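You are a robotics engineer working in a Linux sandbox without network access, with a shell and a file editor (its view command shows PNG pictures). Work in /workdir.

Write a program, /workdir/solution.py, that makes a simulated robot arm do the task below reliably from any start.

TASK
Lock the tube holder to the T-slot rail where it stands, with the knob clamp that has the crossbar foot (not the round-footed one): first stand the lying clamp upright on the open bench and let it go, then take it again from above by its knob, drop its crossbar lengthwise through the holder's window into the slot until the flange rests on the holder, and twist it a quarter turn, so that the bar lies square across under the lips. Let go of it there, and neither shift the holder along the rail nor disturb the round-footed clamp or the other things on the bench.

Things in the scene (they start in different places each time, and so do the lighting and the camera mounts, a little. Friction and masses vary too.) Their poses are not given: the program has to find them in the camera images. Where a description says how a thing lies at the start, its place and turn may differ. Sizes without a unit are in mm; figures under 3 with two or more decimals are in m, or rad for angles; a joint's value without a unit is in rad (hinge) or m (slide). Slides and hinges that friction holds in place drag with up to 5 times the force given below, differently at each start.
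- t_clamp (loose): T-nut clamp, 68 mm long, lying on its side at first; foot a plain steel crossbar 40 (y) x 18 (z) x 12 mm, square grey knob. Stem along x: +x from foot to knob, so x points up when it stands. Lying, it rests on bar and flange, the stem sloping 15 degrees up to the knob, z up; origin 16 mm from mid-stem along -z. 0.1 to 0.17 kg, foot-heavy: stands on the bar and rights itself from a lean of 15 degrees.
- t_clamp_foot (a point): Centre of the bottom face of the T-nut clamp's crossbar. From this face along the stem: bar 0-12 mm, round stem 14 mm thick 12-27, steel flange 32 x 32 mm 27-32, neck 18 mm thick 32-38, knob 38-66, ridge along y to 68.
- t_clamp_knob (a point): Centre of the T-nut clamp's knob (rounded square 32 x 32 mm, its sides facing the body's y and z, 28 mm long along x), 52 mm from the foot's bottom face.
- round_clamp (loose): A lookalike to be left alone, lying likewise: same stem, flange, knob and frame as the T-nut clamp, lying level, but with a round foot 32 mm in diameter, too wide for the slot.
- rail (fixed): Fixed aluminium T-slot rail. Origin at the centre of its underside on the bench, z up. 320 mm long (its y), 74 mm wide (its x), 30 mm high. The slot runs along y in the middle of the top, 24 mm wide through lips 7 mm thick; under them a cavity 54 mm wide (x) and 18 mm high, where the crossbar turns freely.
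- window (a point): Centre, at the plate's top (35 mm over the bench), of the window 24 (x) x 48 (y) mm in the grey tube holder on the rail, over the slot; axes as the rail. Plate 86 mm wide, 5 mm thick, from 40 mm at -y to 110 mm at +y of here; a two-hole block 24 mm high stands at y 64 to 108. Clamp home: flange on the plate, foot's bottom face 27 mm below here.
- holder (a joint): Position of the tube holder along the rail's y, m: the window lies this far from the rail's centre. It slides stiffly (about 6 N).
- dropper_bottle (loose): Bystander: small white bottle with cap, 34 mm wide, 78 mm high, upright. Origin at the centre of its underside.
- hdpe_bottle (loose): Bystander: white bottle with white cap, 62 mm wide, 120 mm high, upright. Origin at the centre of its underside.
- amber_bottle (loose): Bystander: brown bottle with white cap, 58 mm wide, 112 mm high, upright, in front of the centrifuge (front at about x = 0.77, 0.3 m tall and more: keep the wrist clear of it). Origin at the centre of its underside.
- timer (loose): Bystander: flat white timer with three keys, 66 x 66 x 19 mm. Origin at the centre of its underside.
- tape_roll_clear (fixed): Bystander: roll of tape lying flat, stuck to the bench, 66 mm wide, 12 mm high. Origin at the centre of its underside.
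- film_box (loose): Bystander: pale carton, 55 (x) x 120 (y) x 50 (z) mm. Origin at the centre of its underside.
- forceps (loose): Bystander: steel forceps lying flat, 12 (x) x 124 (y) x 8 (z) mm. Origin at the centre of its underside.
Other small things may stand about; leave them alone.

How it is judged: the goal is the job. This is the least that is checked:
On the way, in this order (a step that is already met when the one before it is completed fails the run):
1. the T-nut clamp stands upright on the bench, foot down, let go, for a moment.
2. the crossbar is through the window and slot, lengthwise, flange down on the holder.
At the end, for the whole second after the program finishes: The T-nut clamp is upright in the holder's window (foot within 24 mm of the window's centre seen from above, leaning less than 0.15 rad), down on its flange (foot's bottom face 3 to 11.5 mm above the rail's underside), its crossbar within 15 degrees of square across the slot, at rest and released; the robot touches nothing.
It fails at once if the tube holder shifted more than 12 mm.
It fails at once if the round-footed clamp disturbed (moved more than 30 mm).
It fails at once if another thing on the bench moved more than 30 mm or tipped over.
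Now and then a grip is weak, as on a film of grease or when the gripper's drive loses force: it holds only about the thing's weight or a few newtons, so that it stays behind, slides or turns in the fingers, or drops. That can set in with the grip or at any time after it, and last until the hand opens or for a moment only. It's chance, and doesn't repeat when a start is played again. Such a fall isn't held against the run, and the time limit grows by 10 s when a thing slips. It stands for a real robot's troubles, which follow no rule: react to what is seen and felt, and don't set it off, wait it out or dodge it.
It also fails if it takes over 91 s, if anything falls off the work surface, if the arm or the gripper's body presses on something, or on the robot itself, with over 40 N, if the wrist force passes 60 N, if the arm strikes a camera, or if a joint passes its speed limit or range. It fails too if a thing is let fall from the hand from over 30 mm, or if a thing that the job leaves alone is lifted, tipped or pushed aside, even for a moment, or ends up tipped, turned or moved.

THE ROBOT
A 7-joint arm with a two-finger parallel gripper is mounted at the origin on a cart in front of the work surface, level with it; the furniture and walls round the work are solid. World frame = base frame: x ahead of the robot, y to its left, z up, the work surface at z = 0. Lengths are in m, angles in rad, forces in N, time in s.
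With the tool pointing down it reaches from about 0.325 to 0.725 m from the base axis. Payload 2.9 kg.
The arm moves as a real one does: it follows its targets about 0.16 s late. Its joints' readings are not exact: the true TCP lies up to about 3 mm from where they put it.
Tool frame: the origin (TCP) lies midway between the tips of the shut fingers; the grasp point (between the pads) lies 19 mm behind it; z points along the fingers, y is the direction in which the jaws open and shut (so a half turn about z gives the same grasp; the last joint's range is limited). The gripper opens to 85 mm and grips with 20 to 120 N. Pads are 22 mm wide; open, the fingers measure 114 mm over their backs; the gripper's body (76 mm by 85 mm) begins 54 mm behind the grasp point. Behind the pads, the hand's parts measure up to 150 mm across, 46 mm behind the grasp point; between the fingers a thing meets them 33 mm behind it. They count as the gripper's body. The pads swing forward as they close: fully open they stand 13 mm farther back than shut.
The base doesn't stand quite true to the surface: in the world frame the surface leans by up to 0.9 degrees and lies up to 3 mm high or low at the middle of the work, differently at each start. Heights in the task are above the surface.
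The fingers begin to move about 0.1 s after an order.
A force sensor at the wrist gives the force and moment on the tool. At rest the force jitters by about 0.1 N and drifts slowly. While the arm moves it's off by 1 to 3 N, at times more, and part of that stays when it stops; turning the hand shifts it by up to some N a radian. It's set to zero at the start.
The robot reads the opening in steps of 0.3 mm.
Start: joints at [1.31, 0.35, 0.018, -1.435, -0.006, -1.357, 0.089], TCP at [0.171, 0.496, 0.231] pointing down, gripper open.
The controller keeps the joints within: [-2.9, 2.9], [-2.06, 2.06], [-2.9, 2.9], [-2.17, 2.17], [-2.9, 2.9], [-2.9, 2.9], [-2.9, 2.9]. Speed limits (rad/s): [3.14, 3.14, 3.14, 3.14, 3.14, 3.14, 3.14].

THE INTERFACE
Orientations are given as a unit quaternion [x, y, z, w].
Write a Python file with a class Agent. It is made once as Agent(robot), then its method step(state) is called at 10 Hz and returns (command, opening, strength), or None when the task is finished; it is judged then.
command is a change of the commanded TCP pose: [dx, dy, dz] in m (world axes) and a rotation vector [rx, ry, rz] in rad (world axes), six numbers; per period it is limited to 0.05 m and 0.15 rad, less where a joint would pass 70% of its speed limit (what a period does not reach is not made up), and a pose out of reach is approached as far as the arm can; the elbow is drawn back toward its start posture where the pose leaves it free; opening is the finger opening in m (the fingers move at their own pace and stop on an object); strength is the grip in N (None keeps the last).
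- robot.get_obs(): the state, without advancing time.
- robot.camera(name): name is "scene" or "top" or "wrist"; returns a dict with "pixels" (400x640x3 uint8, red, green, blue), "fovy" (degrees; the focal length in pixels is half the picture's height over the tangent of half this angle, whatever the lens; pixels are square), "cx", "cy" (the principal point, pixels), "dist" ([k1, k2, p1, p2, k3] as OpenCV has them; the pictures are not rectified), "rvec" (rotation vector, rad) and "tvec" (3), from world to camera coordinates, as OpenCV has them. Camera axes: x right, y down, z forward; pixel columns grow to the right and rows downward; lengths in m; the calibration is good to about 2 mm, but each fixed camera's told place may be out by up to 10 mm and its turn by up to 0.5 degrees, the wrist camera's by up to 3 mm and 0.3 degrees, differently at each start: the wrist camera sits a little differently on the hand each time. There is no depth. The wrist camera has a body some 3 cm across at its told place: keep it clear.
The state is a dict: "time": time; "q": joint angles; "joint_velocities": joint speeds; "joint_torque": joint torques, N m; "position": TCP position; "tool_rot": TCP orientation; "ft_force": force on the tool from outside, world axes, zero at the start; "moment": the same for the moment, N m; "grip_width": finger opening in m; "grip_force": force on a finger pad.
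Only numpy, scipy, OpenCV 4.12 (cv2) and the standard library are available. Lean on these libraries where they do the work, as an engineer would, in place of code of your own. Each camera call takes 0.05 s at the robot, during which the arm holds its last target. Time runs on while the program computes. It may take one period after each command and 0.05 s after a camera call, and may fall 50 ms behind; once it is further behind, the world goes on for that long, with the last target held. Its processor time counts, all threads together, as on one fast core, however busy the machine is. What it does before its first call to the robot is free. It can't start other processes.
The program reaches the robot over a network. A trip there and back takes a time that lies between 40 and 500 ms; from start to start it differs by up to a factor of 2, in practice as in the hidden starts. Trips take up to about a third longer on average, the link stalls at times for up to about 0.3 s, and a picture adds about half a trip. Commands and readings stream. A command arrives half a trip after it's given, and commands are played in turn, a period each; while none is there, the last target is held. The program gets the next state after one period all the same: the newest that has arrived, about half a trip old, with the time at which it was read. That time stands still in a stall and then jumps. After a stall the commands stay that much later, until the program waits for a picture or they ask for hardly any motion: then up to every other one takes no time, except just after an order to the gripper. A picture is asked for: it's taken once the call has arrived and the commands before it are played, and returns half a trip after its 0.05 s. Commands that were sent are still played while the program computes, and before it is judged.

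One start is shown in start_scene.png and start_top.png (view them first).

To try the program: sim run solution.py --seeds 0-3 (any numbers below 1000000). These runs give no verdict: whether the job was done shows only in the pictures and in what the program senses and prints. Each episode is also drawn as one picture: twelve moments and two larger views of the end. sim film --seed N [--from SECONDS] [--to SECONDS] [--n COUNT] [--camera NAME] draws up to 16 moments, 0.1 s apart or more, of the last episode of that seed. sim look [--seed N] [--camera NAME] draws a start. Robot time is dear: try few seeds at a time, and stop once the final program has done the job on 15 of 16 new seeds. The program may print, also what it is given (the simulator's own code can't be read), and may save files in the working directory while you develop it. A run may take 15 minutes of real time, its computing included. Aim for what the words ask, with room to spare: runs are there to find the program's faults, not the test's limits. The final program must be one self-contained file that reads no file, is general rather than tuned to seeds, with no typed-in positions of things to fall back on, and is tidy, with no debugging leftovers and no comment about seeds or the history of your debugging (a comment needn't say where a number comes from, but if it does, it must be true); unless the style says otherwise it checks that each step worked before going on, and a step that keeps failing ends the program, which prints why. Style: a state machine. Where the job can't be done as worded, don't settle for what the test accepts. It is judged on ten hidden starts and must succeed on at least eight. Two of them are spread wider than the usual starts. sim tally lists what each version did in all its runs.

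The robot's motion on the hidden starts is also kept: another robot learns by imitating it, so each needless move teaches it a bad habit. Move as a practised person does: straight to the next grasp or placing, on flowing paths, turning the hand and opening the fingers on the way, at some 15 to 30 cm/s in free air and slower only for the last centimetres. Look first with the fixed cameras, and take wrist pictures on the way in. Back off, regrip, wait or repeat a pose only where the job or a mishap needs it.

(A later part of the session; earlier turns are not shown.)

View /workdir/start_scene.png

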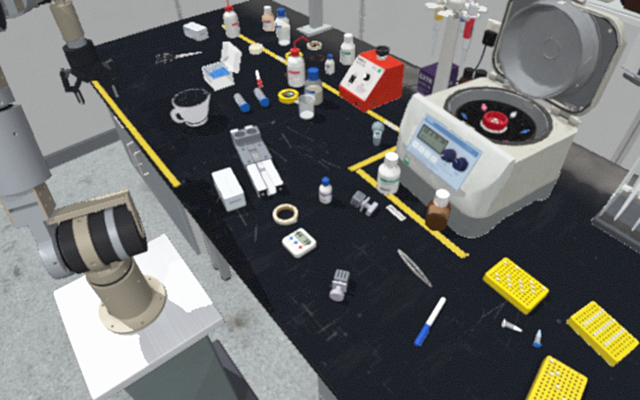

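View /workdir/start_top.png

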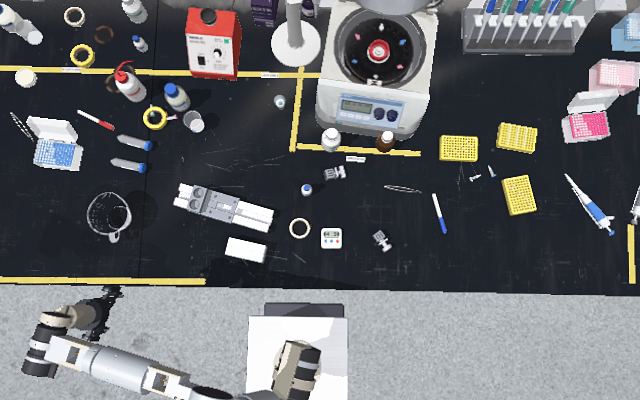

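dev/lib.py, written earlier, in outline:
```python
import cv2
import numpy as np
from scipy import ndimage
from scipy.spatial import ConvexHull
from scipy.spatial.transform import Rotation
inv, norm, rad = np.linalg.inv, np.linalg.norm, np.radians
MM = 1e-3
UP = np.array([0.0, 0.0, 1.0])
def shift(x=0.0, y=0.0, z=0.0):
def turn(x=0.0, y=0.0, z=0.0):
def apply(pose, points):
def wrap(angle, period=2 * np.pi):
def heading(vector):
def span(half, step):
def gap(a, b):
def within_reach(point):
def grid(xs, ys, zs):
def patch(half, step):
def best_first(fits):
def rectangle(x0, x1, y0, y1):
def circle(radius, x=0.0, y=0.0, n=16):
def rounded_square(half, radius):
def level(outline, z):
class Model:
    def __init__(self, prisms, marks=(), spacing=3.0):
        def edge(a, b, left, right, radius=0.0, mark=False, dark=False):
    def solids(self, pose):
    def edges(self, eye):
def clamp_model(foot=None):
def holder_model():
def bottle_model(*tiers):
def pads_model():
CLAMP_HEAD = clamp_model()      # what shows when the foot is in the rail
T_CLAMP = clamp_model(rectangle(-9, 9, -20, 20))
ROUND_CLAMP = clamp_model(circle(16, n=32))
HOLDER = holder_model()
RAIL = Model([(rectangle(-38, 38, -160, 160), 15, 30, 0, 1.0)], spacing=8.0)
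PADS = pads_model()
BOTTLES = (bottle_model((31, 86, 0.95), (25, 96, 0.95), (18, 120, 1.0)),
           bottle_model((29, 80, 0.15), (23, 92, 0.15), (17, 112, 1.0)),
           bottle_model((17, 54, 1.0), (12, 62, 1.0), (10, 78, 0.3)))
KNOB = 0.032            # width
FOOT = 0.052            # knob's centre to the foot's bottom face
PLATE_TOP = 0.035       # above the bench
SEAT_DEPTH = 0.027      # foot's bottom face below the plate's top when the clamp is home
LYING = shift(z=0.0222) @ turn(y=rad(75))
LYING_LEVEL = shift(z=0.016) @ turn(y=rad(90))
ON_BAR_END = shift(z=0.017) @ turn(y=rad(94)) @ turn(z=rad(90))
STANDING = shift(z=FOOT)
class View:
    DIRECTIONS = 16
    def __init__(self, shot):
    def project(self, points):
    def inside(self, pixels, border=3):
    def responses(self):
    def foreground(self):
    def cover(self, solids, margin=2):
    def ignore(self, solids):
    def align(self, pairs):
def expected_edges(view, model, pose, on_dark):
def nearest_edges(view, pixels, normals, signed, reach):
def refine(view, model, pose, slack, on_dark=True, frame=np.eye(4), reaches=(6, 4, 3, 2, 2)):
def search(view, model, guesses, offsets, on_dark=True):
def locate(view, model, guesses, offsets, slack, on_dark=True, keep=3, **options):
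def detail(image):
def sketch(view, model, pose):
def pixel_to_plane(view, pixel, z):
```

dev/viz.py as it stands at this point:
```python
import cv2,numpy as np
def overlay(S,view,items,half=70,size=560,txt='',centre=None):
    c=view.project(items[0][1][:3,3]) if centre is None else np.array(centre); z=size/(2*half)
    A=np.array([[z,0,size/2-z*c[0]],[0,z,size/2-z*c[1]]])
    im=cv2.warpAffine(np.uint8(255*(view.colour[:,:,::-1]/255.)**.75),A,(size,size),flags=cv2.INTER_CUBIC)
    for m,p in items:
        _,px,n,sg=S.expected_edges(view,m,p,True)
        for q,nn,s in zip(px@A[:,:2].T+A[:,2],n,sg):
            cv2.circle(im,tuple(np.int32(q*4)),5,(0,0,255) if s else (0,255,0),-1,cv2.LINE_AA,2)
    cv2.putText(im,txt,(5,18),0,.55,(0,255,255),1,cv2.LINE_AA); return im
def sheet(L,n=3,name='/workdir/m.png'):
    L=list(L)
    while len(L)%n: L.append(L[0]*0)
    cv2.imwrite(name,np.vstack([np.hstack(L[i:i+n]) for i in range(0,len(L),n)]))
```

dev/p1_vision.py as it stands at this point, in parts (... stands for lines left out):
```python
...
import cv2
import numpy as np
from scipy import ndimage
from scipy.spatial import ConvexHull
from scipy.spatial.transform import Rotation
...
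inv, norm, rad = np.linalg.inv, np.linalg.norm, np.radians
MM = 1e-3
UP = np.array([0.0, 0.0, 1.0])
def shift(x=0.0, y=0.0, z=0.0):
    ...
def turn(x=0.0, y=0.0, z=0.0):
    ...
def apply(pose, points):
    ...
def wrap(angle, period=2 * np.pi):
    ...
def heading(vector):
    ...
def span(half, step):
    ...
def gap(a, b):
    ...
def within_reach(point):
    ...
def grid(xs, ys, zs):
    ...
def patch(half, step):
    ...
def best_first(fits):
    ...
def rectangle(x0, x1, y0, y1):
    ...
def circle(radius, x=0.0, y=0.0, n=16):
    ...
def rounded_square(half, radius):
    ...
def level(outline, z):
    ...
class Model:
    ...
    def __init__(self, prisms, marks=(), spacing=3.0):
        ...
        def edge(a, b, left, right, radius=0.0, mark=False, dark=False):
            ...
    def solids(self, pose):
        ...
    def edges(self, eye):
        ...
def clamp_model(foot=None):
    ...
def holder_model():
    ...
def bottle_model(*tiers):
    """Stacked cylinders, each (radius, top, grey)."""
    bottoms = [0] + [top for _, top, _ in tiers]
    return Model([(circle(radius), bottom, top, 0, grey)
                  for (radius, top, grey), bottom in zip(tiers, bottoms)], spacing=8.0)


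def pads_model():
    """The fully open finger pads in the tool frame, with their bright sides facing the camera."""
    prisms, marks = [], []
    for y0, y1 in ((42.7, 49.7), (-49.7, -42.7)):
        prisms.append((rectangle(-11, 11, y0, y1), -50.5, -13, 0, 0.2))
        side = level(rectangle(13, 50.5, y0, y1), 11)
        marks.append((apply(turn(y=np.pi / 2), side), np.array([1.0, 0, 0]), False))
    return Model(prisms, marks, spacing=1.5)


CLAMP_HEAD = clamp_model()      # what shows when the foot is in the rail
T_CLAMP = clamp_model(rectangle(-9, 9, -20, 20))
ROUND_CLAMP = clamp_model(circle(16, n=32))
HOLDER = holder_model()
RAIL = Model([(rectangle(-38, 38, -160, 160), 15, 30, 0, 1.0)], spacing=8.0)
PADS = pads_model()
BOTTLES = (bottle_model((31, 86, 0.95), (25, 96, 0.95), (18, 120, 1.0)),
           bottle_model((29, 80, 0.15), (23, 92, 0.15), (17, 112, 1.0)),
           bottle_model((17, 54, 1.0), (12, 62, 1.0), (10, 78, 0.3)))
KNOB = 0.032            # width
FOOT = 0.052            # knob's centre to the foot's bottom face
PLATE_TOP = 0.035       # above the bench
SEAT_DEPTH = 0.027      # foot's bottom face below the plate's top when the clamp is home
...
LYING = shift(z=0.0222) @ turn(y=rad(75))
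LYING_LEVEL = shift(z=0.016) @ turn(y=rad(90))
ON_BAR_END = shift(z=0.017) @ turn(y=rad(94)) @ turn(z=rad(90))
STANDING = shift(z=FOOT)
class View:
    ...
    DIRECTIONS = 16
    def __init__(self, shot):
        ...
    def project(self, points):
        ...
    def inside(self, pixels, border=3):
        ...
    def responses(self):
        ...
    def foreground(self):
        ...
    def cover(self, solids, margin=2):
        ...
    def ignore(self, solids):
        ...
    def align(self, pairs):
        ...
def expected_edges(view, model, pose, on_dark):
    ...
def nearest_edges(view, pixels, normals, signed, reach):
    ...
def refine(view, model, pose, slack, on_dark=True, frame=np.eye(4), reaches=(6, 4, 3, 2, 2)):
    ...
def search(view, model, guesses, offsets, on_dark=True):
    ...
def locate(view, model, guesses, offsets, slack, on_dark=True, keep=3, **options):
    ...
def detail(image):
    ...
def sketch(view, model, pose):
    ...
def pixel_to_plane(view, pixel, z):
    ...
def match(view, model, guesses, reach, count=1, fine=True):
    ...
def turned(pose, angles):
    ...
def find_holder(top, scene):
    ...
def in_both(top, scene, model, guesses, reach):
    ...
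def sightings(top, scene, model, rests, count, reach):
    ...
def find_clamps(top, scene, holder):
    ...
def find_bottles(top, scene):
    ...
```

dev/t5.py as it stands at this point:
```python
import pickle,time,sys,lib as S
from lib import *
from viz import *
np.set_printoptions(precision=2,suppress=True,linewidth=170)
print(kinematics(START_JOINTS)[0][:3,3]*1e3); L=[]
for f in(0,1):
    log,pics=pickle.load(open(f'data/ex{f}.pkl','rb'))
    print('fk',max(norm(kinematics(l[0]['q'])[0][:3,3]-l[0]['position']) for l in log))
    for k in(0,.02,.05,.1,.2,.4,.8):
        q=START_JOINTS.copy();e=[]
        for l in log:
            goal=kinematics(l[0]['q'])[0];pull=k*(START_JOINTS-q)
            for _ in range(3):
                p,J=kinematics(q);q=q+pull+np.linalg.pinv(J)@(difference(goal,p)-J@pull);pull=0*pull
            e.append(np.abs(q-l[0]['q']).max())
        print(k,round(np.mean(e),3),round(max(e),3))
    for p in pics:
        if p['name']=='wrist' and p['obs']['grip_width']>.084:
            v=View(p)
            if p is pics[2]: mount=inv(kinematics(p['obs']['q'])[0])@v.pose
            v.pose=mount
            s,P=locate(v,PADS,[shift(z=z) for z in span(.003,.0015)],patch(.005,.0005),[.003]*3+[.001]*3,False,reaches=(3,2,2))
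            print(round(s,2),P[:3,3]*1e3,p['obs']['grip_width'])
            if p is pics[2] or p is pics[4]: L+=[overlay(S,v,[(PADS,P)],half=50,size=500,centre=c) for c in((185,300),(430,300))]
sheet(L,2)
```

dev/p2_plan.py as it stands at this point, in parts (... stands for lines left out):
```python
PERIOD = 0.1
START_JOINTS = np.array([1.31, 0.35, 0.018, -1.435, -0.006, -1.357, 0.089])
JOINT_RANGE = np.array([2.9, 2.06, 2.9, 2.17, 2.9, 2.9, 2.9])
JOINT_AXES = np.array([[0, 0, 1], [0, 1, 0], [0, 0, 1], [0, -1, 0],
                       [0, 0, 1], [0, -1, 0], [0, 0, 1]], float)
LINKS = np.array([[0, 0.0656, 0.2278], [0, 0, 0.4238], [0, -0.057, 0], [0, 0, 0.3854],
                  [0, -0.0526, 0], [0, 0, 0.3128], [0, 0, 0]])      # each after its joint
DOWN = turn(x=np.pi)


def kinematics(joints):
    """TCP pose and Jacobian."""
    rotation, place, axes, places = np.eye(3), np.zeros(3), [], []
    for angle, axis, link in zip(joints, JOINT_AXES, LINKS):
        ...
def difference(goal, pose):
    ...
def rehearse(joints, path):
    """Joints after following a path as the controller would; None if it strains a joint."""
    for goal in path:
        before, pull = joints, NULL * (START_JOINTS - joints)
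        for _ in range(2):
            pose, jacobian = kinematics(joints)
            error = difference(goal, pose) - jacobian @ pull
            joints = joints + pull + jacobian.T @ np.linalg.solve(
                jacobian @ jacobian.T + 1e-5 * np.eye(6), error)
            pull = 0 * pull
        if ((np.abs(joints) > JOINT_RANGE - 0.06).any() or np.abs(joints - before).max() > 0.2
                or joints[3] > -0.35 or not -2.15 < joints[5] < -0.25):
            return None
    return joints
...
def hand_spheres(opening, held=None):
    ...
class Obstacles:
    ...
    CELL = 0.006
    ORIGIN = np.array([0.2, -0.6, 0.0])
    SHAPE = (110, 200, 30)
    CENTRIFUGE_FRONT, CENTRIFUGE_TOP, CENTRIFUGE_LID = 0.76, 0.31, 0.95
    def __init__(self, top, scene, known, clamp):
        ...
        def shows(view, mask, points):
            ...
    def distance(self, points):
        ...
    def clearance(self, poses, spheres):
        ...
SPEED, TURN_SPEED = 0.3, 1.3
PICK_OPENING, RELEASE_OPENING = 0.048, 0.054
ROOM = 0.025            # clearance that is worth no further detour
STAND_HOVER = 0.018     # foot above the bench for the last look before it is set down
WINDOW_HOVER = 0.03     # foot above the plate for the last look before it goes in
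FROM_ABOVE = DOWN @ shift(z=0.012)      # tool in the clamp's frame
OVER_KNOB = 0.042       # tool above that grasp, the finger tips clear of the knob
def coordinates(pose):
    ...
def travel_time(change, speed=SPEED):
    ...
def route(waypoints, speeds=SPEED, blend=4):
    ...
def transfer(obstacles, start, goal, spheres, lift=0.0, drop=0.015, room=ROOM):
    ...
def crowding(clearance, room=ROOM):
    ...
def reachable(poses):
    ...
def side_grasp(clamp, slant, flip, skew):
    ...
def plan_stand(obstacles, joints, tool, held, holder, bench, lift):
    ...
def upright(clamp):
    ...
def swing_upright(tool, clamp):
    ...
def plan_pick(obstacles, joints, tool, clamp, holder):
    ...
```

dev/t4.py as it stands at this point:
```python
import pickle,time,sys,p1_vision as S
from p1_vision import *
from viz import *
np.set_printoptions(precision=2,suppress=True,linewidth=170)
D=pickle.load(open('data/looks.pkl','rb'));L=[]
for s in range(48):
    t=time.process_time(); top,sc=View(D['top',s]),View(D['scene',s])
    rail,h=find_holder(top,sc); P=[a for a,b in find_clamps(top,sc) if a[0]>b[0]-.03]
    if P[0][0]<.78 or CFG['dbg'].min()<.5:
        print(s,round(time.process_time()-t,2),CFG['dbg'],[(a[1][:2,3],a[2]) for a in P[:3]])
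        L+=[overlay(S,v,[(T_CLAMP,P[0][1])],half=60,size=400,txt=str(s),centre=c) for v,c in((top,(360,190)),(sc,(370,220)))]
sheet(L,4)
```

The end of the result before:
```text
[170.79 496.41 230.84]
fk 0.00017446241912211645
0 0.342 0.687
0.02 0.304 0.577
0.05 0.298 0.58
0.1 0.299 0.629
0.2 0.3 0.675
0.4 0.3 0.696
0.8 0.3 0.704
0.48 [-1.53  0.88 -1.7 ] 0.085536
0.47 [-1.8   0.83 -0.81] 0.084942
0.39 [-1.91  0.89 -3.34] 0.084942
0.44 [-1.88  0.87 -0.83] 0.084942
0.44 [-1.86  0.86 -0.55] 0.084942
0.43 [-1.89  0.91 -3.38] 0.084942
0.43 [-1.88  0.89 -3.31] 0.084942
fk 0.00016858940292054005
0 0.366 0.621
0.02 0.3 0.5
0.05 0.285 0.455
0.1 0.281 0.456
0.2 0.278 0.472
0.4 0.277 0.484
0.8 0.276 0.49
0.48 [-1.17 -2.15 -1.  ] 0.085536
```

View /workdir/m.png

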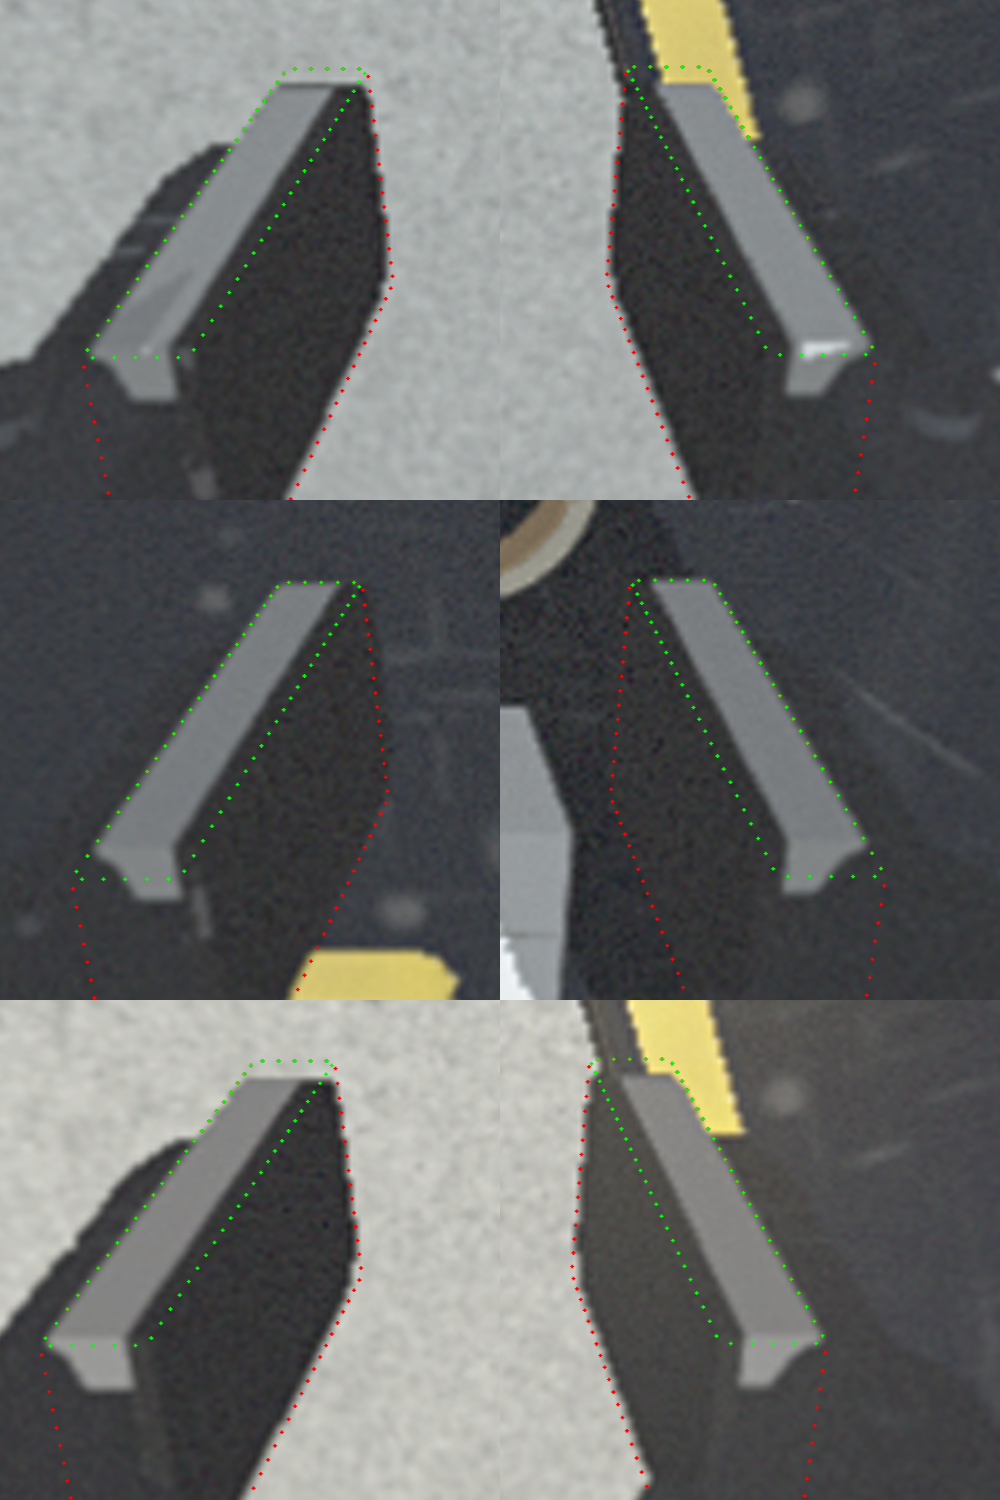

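```bash
cd /workdir; for s in $(seq 0 29); do f=$(sim look --seed $s --camera wrist | awk '{print $2}'); mv $f looks/wrist_$s.png; done
python3 - <<'E'
s=open('dev/p1_vision.py').read()
a=s.index("def pads_model");b=s.index("CLAMP_HEAD =")
s=s[:a]+'''def pads_model():
    """The fully open finger pads in the tool frame, with their grey sides facing the camera."""
    prisms = [(rectangle(-11, 11, y, y + 7), -48, -13, 0, 0.2) for y in (42.7, -49.7)]
    sides = [level(rectangle(13, 48, y, y + 5.2), 11) for y in (44.5, -49.7)]
    facing = turn(y=np.pi / 2)
    return Model(prisms, [(apply(facing, side), facing[:3, 2], False) for side in sides], spacing=1.5)


'''+s[b:]
open('dev/p1_vision.py','w').write(s)
E
cat dev/p1_vision.py dev/p2_plan.py > dev/lib.py
cat > dev/t5.py <<'E'
import pickle,time,sys,lib as S
from lib import *
np.set_printoptions(precision=2,suppress=True,linewidth=170)
for f in(0,1):
    log,pics=pickle.load(open(f'data/ex{f}.pkl','rb'))
    for W in([0,0,1,0,0,0,0],[0,1,1,1,1,1,0],[0,1,1,1,0,0,0],[0,1,1,1,1,1,1],[.2,1,1,1,1,1,0]):
      r=[]
      for k in(.05,.1,.2,.4,.8,1.5):
        q=START_JOINTS.copy();e=[]
        for l in log:
            goal=kinematics(l[0]['q'])[0];pull=k*(START_JOINTS-q)*W
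            for _ in range(3):
                p,J=kinematics(q);q=q+pull+np.linalg.pinv(J)@(difference(goal,p)-J@pull);pull=0*pull
            e.append(np.abs(q-l[0]['q']).max())
        r.append(np.mean(e))
      print(W,np.array(r))
    for l in log[::8]: print(round(l[0]['time'],1),l[0]['q'])
p=pics[2];mount=inv(kinematics(p['obs']['q'])[0])@View(p).pose;R=[]
for s in range(30):
    p['pixels']=cv2.imread(f'looks/wrist_{s}.png')[:,:,::-1].copy();v=View(p);v.pose=mount
    sc,P=locate(v,PADS,[shift(z=z) for z in span(.003,.0015)],patch(.005,.0005),[.003]*3+[.001]*3,False,reaches=(3,2,2));R.append(np.r_[sc,P[:3,3]*1e3])
R=np.array(R);print(R.T,R.mean(0),R.min(0),R.max(0))
E
python3 dev/t5.py
```

```text
[0, 0, 1, 0, 0, 0, 0] [0.06 0.06 0.09 0.11 0.12 0.13]
[0, 1, 1, 1, 1, 1, 0] [0.03 0.06 0.1  0.14 0.15 0.16]
[0, 1, 1, 1, 0, 0, 0] [0.05 0.04 0.09 0.12 0.14 0.15]
[0, 1, 1, 1, 1, 1, 1] [0.04 0.03 0.06 0.09 0.1  0.11]
[0.2, 1, 1, 1, 1, 1, 0] [0.07 0.06 0.09 0.11 0.13 0.13]
0.0 [ 1.31  0.35  0.02 -1.43 -0.   -1.36  0.09]
1.7 [ 1.27  0.32 -0.03 -1.47  0.01 -1.34  0.12]
2.9 [ 1.01  0.3  -0.2  -1.53  0.06 -1.32  0.23]
3.6 [ 0.68  0.42 -0.26 -1.39  0.11 -1.35  0.34]
4.8 [ 0.61  0.48 -0.21 -1.39  0.09 -1.28  0.49]
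6.0 [ 0.56  0.55 -0.17 -1.46  0.09 -1.15  0.64]
6.8 [ 0.28  0.32 -0.17 -1.55  0.05 -1.27  0.12]
8.0 [ 0.15  0.29 -0.16 -1.56  0.04 -1.29 -0.04]
9.1 [-0.12  0.35 -0.17 -1.53  0.06 -1.26 -0.32]
10.0 [-0.22  0.49 -0.21 -1.55  0.1  -1.11 -0.  ]
11.1 [-0.31  0.55 -0.17 -1.52  0.12 -1.12  0.14]
11.9 [-0.58  0.74 -0.07 -1.18  0.31 -1.53  0.51]
13.1 [-0.76  0.82  0.06 -1.06  0.4  -1.68  0.8 ]
13.9 [-0.73  0.68  0.11 -1.25  0.31 -1.51  0.62]
14.7 [-0.55  0.34  0.14 -1.71  0.21 -1.04  0.18]
15.5 [-0.35  0.07  0.14 -2.1   0.17 -0.56 -0.23]
16.6 [-0.16  0.05 -0.01 -2.16  0.17 -0.45 -0.33]
17.4 [-0.07  0.22  0.03 -1.87 -0.16 -0.92 -0.35]
[0, 0, 1, 0, 0, 0, 0] [0.06 0.04 0.06 0.07 0.08 0.08]
[0, 1, 1, 1, 1, 1, 0] [0.01 0.04 0.07 0.08 0.09 0.1 ]
[0, 1, 1, 1, 0, 0, 0] [0.04 0.02 0.04 0.06 0.07 0.07]
[0, 1, 1, 1, 1, 1, 1] [0.03 0.02 0.04 0.05 0.06 0.06]
[0.2, 1, 1, 1, 1, 1, 0] [0.09 0.07 0.08 0.1  0.1  0.11]
0.0 [ 1.31  0.35  0.02 -1.43 -0.01 -1.36  0.09]
1.7 [ 1.26  0.33 -0.03 -1.49  0.01 -1.32  0.09]
2.4 [ 1.    0.34 -0.18 -1.59  0.06 -1.21  0.08]
3.3 [ 0.65  0.49 -0.23 -1.49  0.11 -1.17  0.09]
4.4 [ 0.59  0.5  -0.17 -1.48  0.08 -1.17  0.12]
5.2 [ 0.56  0.49 -0.12 -1.49  0.06 -1.17  0.13]
6.4 [ 0.53  0.52 -0.09 -1.55  0.05 -1.07  0.14]
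7.5 [ 0.52  0.53 -0.06 -1.56  0.03 -1.05  0.15]
8.3 [ 0.51  0.53 -0.04 -1.56  0.02 -1.05  0.16]
9.1 [ 0.49  0.52 -0.03 -1.56  0.02 -1.05  0.17]
10.2 [ 0.38  0.32 -0.12 -1.56  0.04 -1.26  0.27]
11.1 [ 0.2   0.36 -0.14 -1.53  0.15 -1.3   0.27]
12.2 [-0.33  0.63 -0.16 -1.26  0.41 -1.51  0.44]
13.4 [-0.59  0.75 -0.03 -1.1   0.42 -1.6   0.64]
14.2 [-0.63  0.73  0.05 -1.12  0.38 -1.58  0.67]
15.3 [-0.65  0.7   0.1  -1.19  0.3  -1.52  0.61]
16.1 [-0.55  0.55  0.06 -1.68  0.04 -0.98  0.12]
17.2 [-0.51  0.52  0.02 -1.81 -0.02 -0.81  0.03]
18.0 [-0.5   0.53  0.01 -1.8  -0.01 -0.81  0.02]
18.8 [-0.49  0.54 -0.01 -1.8   0.   -0.8   0.01]
19.6 [-0.48  0.55 -0.01 -1.8   0.01 -0.79  0.01]
20.4 [-0.47  0.55 -0.02 -1.8   0.01 -0.78  0.  ]
21.2 [-0.47  0.56 -0.03 -1.8   0.02 -0.78  0.  ]
22.0 [-0.47  0.56 -0.03 -1.8   0.02 -0.77 -0.  ]
22.9 [-0.46  0.56 -0.03 -1.8   0.02 -0.77 -0.  ]
23.6 [-0.46  0.56 -0.04 -1.8   0.02 -0.77 -0.  ]
[[ 0.65  0.65  0.64  0.63  0.66  0.63  0.66  0.64  0.66  0.65  0.65  0.66  0.63  0.64  0.63  0.63  0.62  0.66  0.65  0.63  0.64  0.66  0.64  0.64  0.65  0.68  0.64
   0.64  0.64  0.66]
 [-1.59 -1.21 -2.23  0.24  0.39  1.99 -0.02 -0.07 -0.7  -0.07 -1.85 -2.41  1.06 -0.08 -1.32  0.6  -1.52  1.87 -1.62 -0.78  0.19  0.92 -1.23 -0.5   2.15 -1.37 -2.23
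  -0.02  1.15 -1.66]
 [ 0.91 -2.15  0.16 -0.   -0.05  0.51  0.82 -0.94 -1.29  1.05 -1.99  0.61 -0.37  1.28  0.59 -2.85 -0.74 -0.75  0.25 -1.8   0.03 -0.11  0.26  0.08 -2.37 -1.94 -0.8
   1.57 -1.5   0.23]
 [-3.1  -2.5  -1.44 -3.54  0.51 -1.07 -4.09 -2.12 -2.55 -2.81 -0.86 -1.11 -3.74 -3.35 -2.58 -3.63 -3.46 -3.56 -3.93 -2.19 -3.61 -2.71 -0.85 -4.17 -0.82 -2.47 -2.76
  -1.03 -0.65 -3.71]] [ 0.65 -0.4  -0.38 -2.46] [ 0.62 -2.41 -2.85 -4.17] [0.68 2.15 1.57 0.51]
```

```bash
cd /workdir; python3 - <<'E'
s=open('dev/p1_vision.py').read()
s=s.replace("-48, -13, 0, 0.2)","-50.2, -15.2, 0, 0.2)").replace("rectangle(13, 48, y","rectangle(15.2, 50.2, y")
open('dev/p1_vision.py','w').write(s)
s=open('dev/p2_plan.py').read()
s=s.replace("NULL * (START","ELBOW_PULL * (START").replace("NULL=0.1\n","").replace("DOWN = turn(x=np.pi)","ELBOW_PULL = 0.05 * np.array([0, 1, 1, 1, 1, 1, 0])     # toward the start posture, per period\nDOWN = turn(x=np.pi)")
open('dev/p2_plan.py','w').write(s)
E
cat dev/p1_vision.py dev/p2_plan.py > dev/lib.py
cat > dev/t6.py <<'E'
import pickle,time,sys,lib as S
from lib import *
from viz import *
np.set_printoptions(precision=2,suppress=True,linewidth=170)
D=pickle.load(open('data/looks.pkl','rb'));L=[];B=[]
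for s in range(48):
    t=time.process_time(); top,sc=View(D['top',s]),View(D['scene',s])
    rail,h=find_holder(top,sc); C=find_clamps(top,sc,h); c=C[0]; bt=find_bottles(top,sc)
    ob=Obstacles(top,sc,[(RAIL,rail),(HOLDER,h)]+bt,c); t1=time.process_time()
    tool=kinematics(START_JOINTS)[0]; r=plan_pick(ob,START_JOINTS,tool,c,h); t2=time.process_time()
    im=cv2.applyColorMap(np.uint8(np.clip(ob.heights/.13,0,1)*255),cv2.COLORMAP_TURBO)[::-1,::-1]; im=cv2.resize(im,None,fx=2,fy=2,interpolation=0)
    px=lambda p:(int(399-(p[1]+.6)/.003),int(219-(p[0]-.2)/.003))
    cv2.line(im,px(c[:3,3]),px(apply(c,[0,0,-.05])),(255,255,255),1);cv2.circle(im,px(c[:3,3]),4,(255,255,255),-1)
    if r is None: print(s,'NO PLAN',c[:2,3],np.degrees(heading(c[:3,2])))
    else:
        path,st=r; g,g2=side_grasp(c,*st); g=c@g; q=rehearse(START_JOINTS,np.r_[path,route([path[-1],g],.15)]); t3=time.process_time(); p2=plan_stand(ob,q,g,inv(g2),h,0,.05); t4=time.process_time()
        print(s,np.array([t1-t,t2-t1,t4-t3]),len(bt),c[:2,3],'set',np.degrees(st).round(),'clr',(ob.clearance(np.array([g,path[-1],p2[-1]]),hand_spheres(.048))*1e3).round(),(ob.clearance(p2,hand_spheres(.032,inv(g2))).min()*1e3).round(),'n',len(path),len(p2),'zmax',p2[:,2,3].max().round(2),'yaw',np.degrees([coordinates(g)[3],coordinates(p2[-1])[3]]).round(),getattr(S,'DBG',[])[-3:])
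        cv2.polylines(im,[np.int32([px(p[:3,3]) for p in np.r_[path,p2]])],False,(0,255,0))
        for p in(g,p2[-1]): cv2.line(im,px(p[:3,3]),px(apply(p,[0,0,-.2])),(255,0,255))
    L.append(cv2.putText(im[:,40:360].copy(),str(s),(5,210),0,.6,(0,255,255)))
    if s<3: B+=[overlay(S,v,bt,half=75,size=600,centre=cc) for v,cc in((top,(350,180)),(sc,(385,195)))]
sheet(L,6);sheet(B[::2]+B[1::2],3,'m2.png')
E
python3 dev/t6.py
```

View /workdir/m.png

View /workdir/m2.png

```text
0 [0.48 0.13 0.03] 3 [ 0.52 -0.08] set [50.  0.  0.] clr [31. 59. 66.] 39.0 n 29 20 zmax 0.07 yaw [116.  71.] [0.66, 0.4, 0.8]
1 [0.46 0.13 0.02] 3 [ 0.5 -0.2] set [55.  0.  0.] clr [22. 34. 55.] 23.0 n 37 19 zmax 0.07 yaw [120.  90.] [0.57, 0.43, 0.44]
2 [0.46 0.12 0.02] 3 [ 0.51 -0.25] set [ 50. 180.   0.] clr [37. 51. 33.] 14.0 n 36 21 zmax 0.07 yaw [-16.  14.] [0.54, 0.55, 0.76]
3 [0.46 0.13 0.03] 3 [ 0.57 -0.19] set [ 50. 180.   0.] clr [46. 73. 51.] 29.0 n 36 34 zmax 0.18 yaw [80. 65.] [0.58, 0.43, 0.37]
4 [0.46 0.13 0.02] 3 [ 0.56 -0.11] set [ 50. 180.   0.] clr [50. 72. 48.] 47.0 n 31 18 zmax 0.07 yaw [70. 55.] [0.63, 0.44, 0.79]
5 [0.45 0.13 0.02] 3 [ 0.56 -0.3 ] set [ 50. 180.   0.] clr [46. 70. 33.] 13.0 n 41 19 zmax 0.07 yaw [-20. -35.] [0.6, 0.56, 0.74]
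6 [0.47 0.13 0.02] 3 [ 0.51 -0.19] set [ 50. 180.   0.] clr [49. 68. 43.] 37.0 n 35 19 zmax 0.07 yaw [94. 49.] [0.59, 0.5, 0.75]
7 [0.46 1.02 0.06] 3 [ 0.47 -0.19] set [60.  0. 20.] clr [21. 34. 76.] 22.0 n 35 19 zmax 0.07 yaw [20. 20.] [0.58, 0.4, 0.41]
8 [0.42 0.11 0.03] 3 [ 0.55 -0.19] set [ 50. 180.   0.] clr [48. 39. 56.] 37.0 n 35 30 zmax 0.14 yaw [130.  85.] [0.55, 0.62, 0.75]
9 [0.45 0.19 0.02] 3 [ 0.67 -0.09] set [80.  0. 20.] clr [22. 28. 24.] 9.0 n 32 18 zmax 0.08 yaw [60. 75.] [0.6, 0.48, 0.78]
10 [0.48 0.13 0.03] 3 [ 0.5  -0.21] set [70.  0.  0.] clr [24. 79. 51.] 26.0 n 35 19 zmax 0.07 yaw [76. 46.] [0.46, 0.45, 0.43]
11 [0.48 0.13 0.02] 3 [ 0.5 -0.3] set [ 60. 180.   0.] clr [27. 52. 32.] 28.0 n 41 22 zmax 0.07 yaw [-10. -85.] [0.56, 0.56, 0.78]
12 [0.5  0.14 0.04] 3 [ 0.53 -0.23] set [55.  0.  0.] clr [26. 51. 45.] 27.0 n 37 19 zmax 0.07 yaw [20. 50.] [0.62, 0.5, 0.73]
13 [0.46 0.13 0.03] 3 [ 0.39 -0.2 ] set [70.  0.  0.] clr [57. 75. 44.] 44.0 n 35 19 zmax 0.07 yaw [120.  90.] [0.5, 0.38, 0.8]
14 [0.45 0.13 0.02] 3 [ 0.53 -0.28] set [ 50. 180.   0.] clr [ 58. 107.  37.] 35.0 n 36 19 zmax 0.07 yaw [14. 14.] [0.6, 0.44, 0.71]
15 NO PLAN [ 0.68 -0.16] -59.99999999999999
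16 [0.56 0.1  0.03] 3 [ 0.6  -0.23] set [ 60. 180.   0.] clr [30. 36. 35.] 30.0 n 39 20 zmax 0.07 yaw [140.  95.] [0.57, 0.47, 0.42]
17 [0.48 0.13 0.03] 3 [ 0.45 -0.22] set [50.  0.  0.] clr [26. 51. 45.] 31.0 n 37 18 zmax 0.07 yaw [36. 36.] [0.39, 0.47, 0.77]
18 [0.47 0.13 0.02] 3 [ 0.59 -0.13] set [50.  0.  0.] clr [32. 54. 58.] 30.0 n 31 21 zmax 0.07 yaw [110.  50.] [0.54, 0.36, 0.7]
19 [0.48 0.85 0.06] 3 [ 0.54 -0.27] set [ 50.   0. -10.] clr [25. 30. 51.] 28.0 n 43 20 zmax 0.07 yaw [-36. -81.] [0.62, 0.41, 0.43]
20 [0.44 0.13 0.02] 2 [ 0.41 -0.39] set [ 50. 180.   0.] clr [45. 60. 41.] 41.0 n 44 19 zmax 0.07 yaw [100.  70.] [0.43, 0.5, 0.77]
21 [0.47 0.12 0.02] 3 [ 0.57 -0.58] set [ 50. 180.   0.] clr [ 58. 112.  49.] 50.0 n 47 20 zmax 0.07 yaw [16. 16.] [0.49, 0.49, 0.74]
22 [0.48 0.13 0.02] 3 [ 0.49 -0.2 ] set [50.  0.  0.] clr [26. 35. 67.] 27.0 n 36 19 zmax 0.07 yaw [110.  80.] [0.57, 0.69, 0.76]
23 [0.48 0.25 0.05] 3 [ 0.37 -0.29] set [50.  0.  0.] clr [ 58. 106.  70.] 25.0 n 42 28 zmax 0.1 yaw [-40. -55.] [0.65, 0.49, 0.76]
24 [0.48 0.13 0.02] 3 [ 0.56 -0.26] set [ 50. 180.   0.] clr [24. 39. 52.] 28.0 n 37 27 zmax 0.12 yaw [ 60. 105.] [0.6, 0.42, 0.8]
25 [0.44 0.14 0.02] 3 [ 0.59 -0.22] set [50.  0.  0.] clr [31. 58. 38.] 26.0 n 39 20 zmax 0.07 yaw [150. 105.] [0.65, 0.38, 0.38]
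26 [0.47 0.5  0.04] 3 [ 0.51 -0.22] set [60.  0. 10.] clr [24. 67. 52.] 26.0 n 35 19 zmax 0.07 yaw [20. 50.] [0.62, 0.5, 0.41]
27 [0.42 0.11 0.03] 3 [ 0.39 -0.35] set [ 55. 180.   0.] clr [ 60. 117.  35.] 30.0 n 41 31 zmax 0.14 yaw [-20.  10.] [0.5, 0.48, 0.76]
28 [0.45 0.12 0.02] 3 [ 0.48 -0.11] set [ 60. 180.  10.] clr [18. 36. 34.] 9.0 n 32 21 zmax 0.07 yaw [  0. -60.] [0.57, 0.49, 0.37]
29 [0.44 0.13 0.02] 3 [ 0.47 -0.18] set [ 50. 180.   0.] clr [43. 63. 40.] 34.0 n 37 22 zmax 0.07 yaw [100.  25.] [0.53, 0.44, 0.77]
30 [0.47 0.13 0.03] 3 [ 0.6  -0.21] set [ 60. 180.   0.] clr [25. 32. 41.] 25.0 n 37 31 zmax 0.14 yaw [140.  95.] [0.52, 0.51, 0.66]
31 [0.42 0.13 0.02] 3 [ 0.41 -0.31] set [50.  0.  0.] clr [31. 56. 58.] 31.0 n 38 19 zmax 0.07 yaw [100.  70.] [0.55, 0.46, 0.78]
32 [0.46 0.15 0.05] 3 [ 0.6  -0.02] set [55.  0.  0.] clr [16. 33. 51.] 19.0 n 28 18 zmax 0.07 yaw [56. 56.] [0.55, 0.5, 0.69]
33 [0.47 0.13 0.03] 3 [ 0.67 -0.18] set [ 60. 180. -30.] clr [ 5. 31. 36.] 9.0 n 36 33 zmax 0.16 yaw [14. 59.] [0.57, 0.49, 0.75]
34 [0.42 0.12 0.03] 3 [ 0.49 -0.16] set [ 60. 180.   0.] clr [25. 36. 26.] 22.0 n 35 34 zmax 0.18 yaw [134.  89.] [0.64, 0.41, 0.44]
35 [0.44 0.11 0.02] 3 [ 0.4  -0.31] set [ 50. 180.   0.] clr [ 58. 106.  42.] 42.0 n 38 19 zmax 0.07 yaw [90. 60.] [0.53, 0.54, 0.73]
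36 [0.46 0.13 0.02] 3 [ 0.43 -0.25] set [65.  0.  0.] clr [29. 54. 56.] 30.0 n 36 19 zmax 0.07 yaw [96. 66.] [0.57, 0.56, 0.81]
37 [0.5  0.12 0.03] 3 [ 0.66 -0.08] set [50.  0.  0.] clr [45. 64. 43.] 26.0 n 33 46 zmax 0.26 yaw [154.  64.] [0.64, 0.64, 0.77]
38 [0.44 0.13 0.02] 3 [ 0.38 -0.37] set [ 50. 180.   0.] clr [56. 79. 38.] 38.0 n 40 19 zmax 0.07 yaw [56. 26.] [0.55, 0.45, 0.79]
39 [0.44 0.14 0.02] 3 [ 0.51 -0.29] set [50.  0.  0.] clr [25. 69. 50.] 15.0 n 37 22 zmax 0.08 yaw [130.  85.] [0.61, 0.57, 0.76]
40 [0.46 0.35 0.07] 3 [ 0.39 -0.41] set [55.  0.  0.] clr [34. 52. 81.] 38.0 n 41 20 zmax 0.07 yaw [-10.  20.] [0.59, 0.46, 0.82]
41 [0.45 0.13 0.02] 3 [ 0.43 -0.27] set [50.  0.  0.] clr [28. 73. 61.] 30.0 n 37 19 zmax 0.07 yaw [90. 60.] [0.6, 0.51, 0.75]
42 [0.44 0.13 0.02] 3 [ 0.56 -0.22] set [50.  0.  0.] clr [26. 54. 52.] 27.0 n 36 19 zmax 0.07 yaw [80. 50.] [0.49, 0.53, 0.78]
43 [0.49 0.1  0.02] 3 [ 0.42 -0.22] set [ 50. 180.   0.] clr [29. 53. 51.] 34.0 n 37 19 zmax 0.07 yaw [44. 14.] [0.57, 0.44, 0.76]
44 [0.49 0.12 0.02] 3 [ 0.66 -0.2 ] set [55.  0.  0.] clr [24. 29. 44.] 21.0 n 33 20 zmax 0.07 yaw [94. 49.] [0.62, 0.61, 0.77]
45 [0.45 0.13 0.02] 3 [ 0.59 -0.08] set [ 50. 180.  10.] clr [19. 30. 59.] 24.0 n 33 19 zmax 0.07 yaw [120.  90.] [0.46, 0.38, 0.72]
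46 [0.43 0.12 0.02] 3 [ 0.59 -0.22] set [70.  0.  0.] clr [24. 38. 40.] 15.0 n 35 19 zmax 0.07 yaw [20. 50.] [0.56, 0.52, 0.71]
47 [0.52 0.14 0.09] 3 [ 0.54 -0.25] set [55.  0.  0.] clr [26. 34. 49.] 19.0 n 38 29 zmax 0.12 yaw [86. 56.] [0.58, 0.4, 0.82]
```

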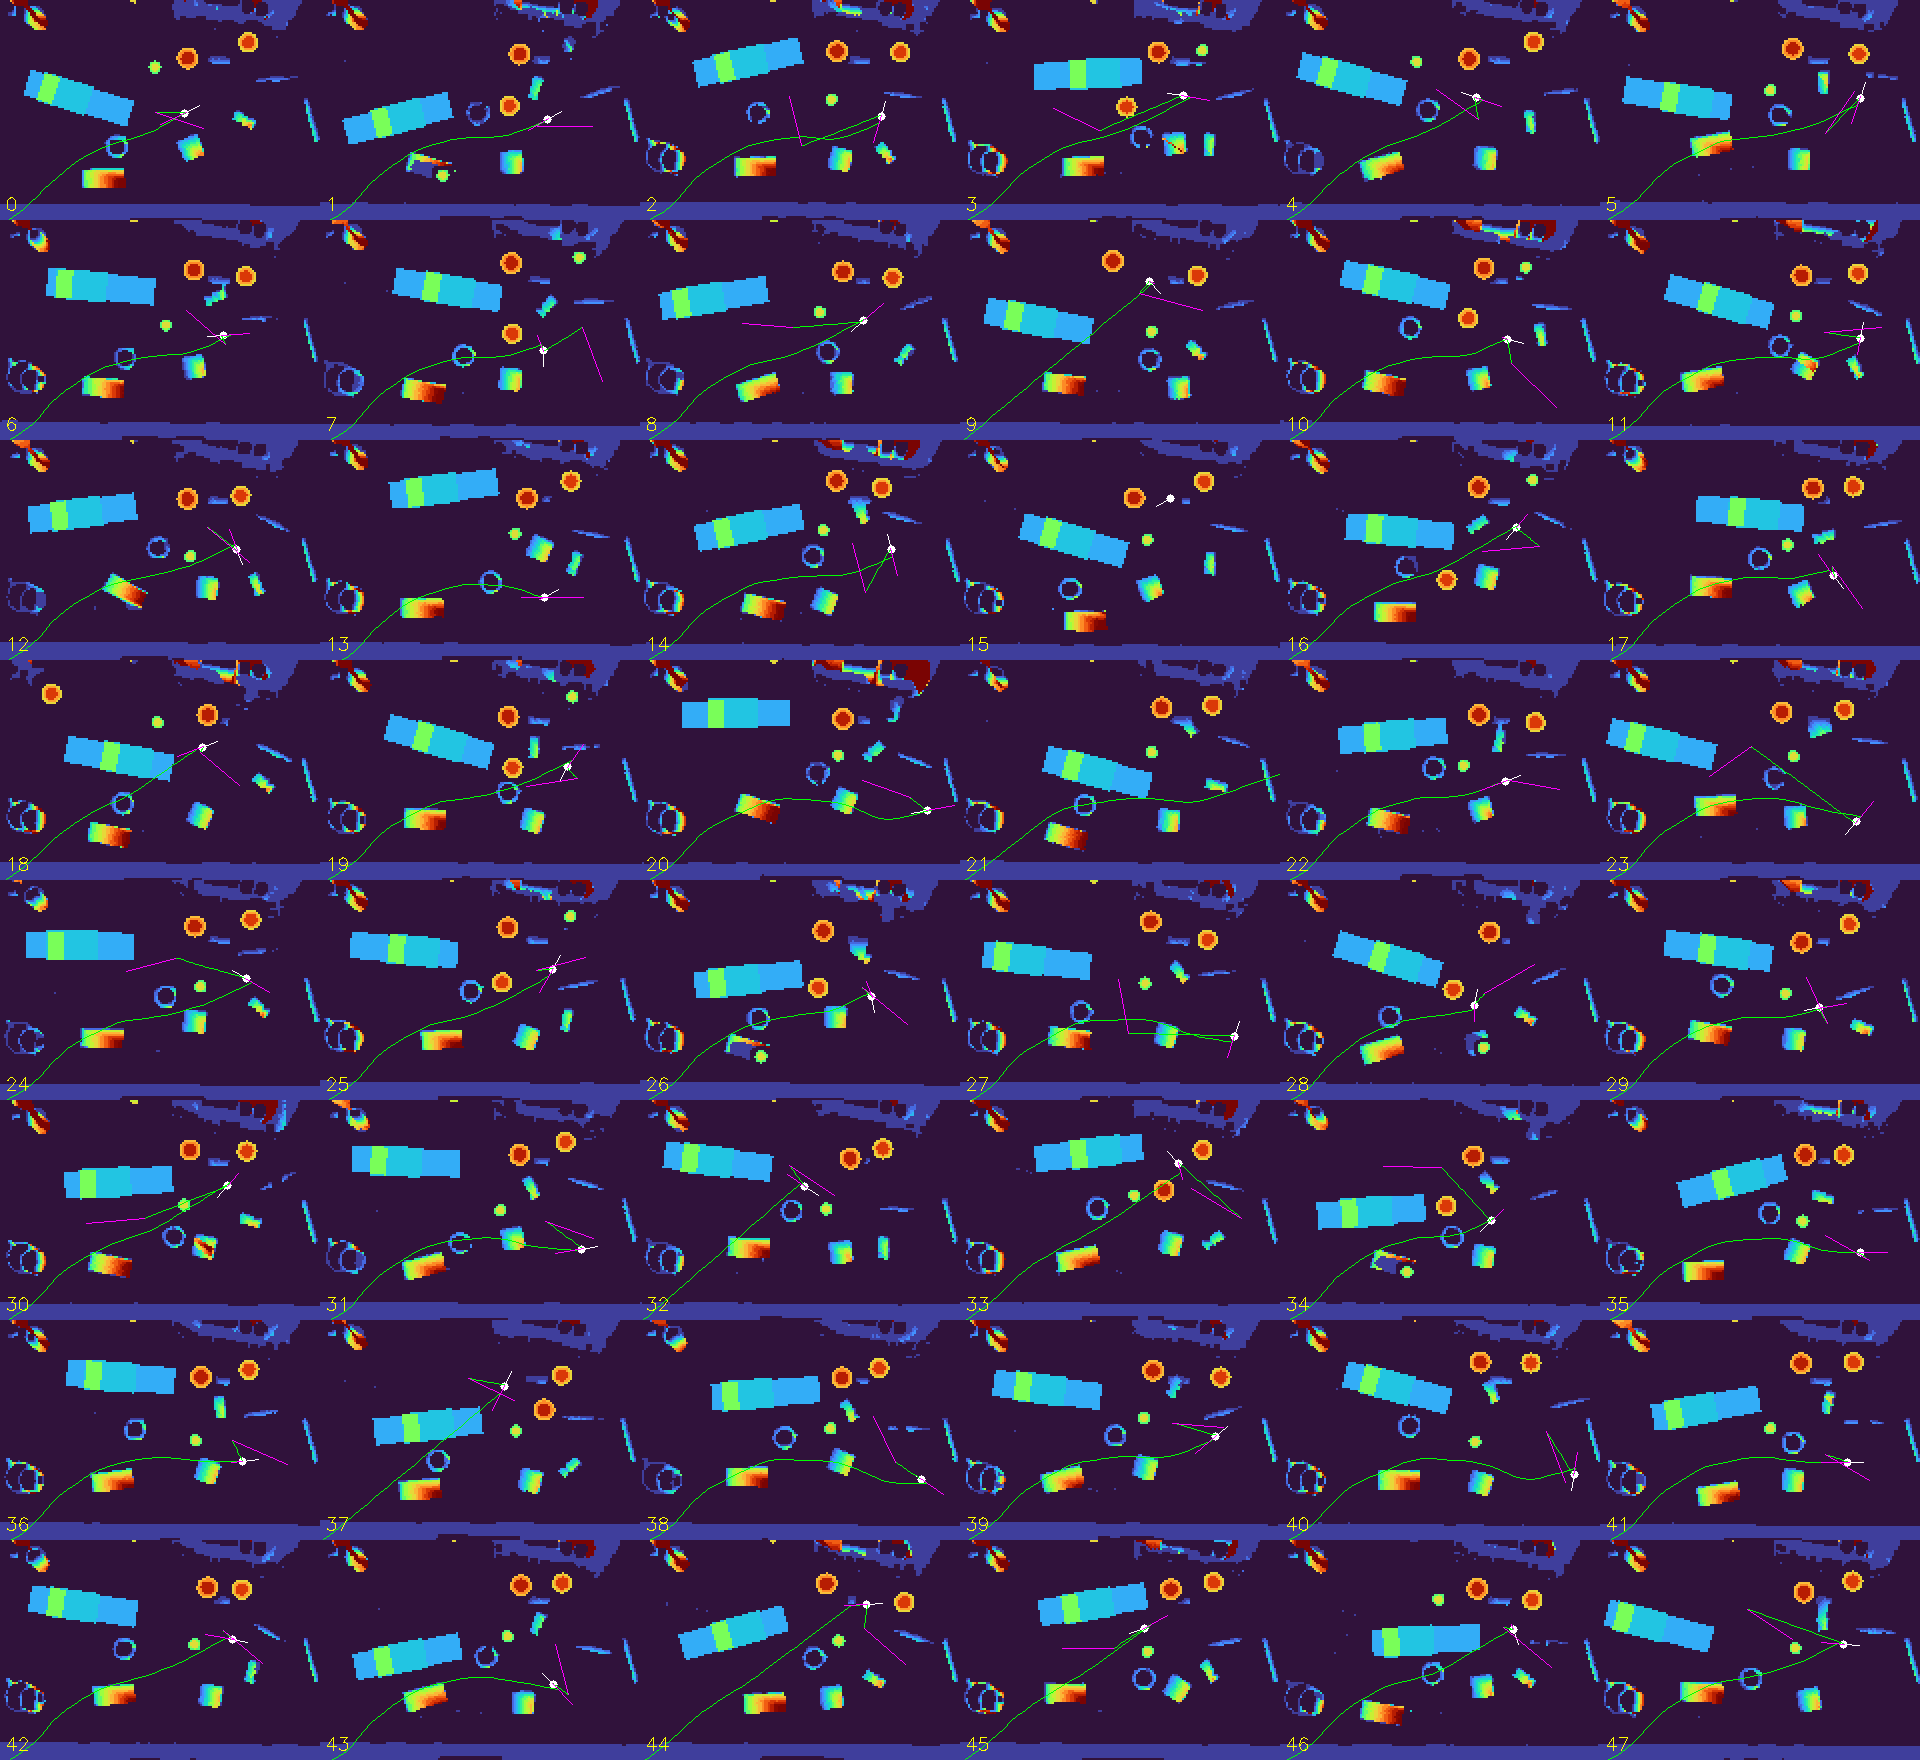

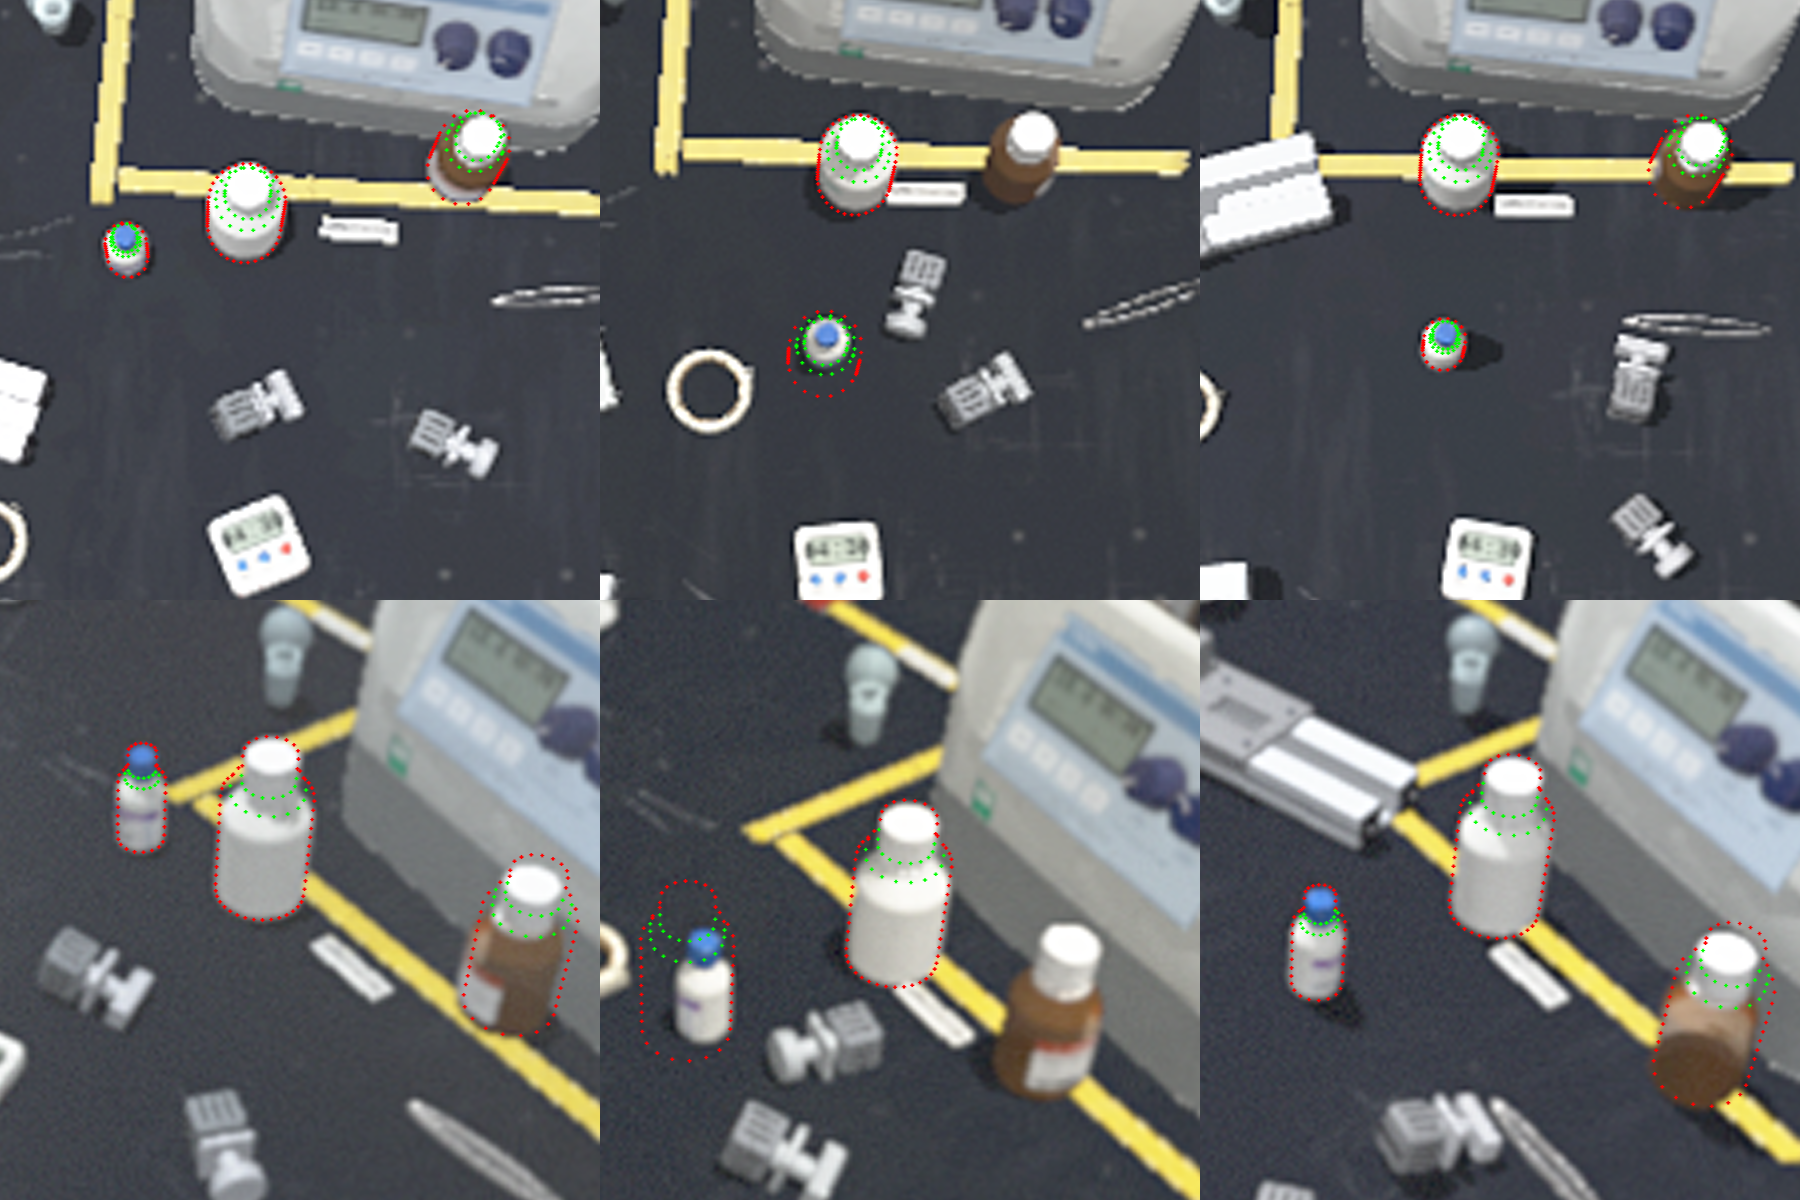

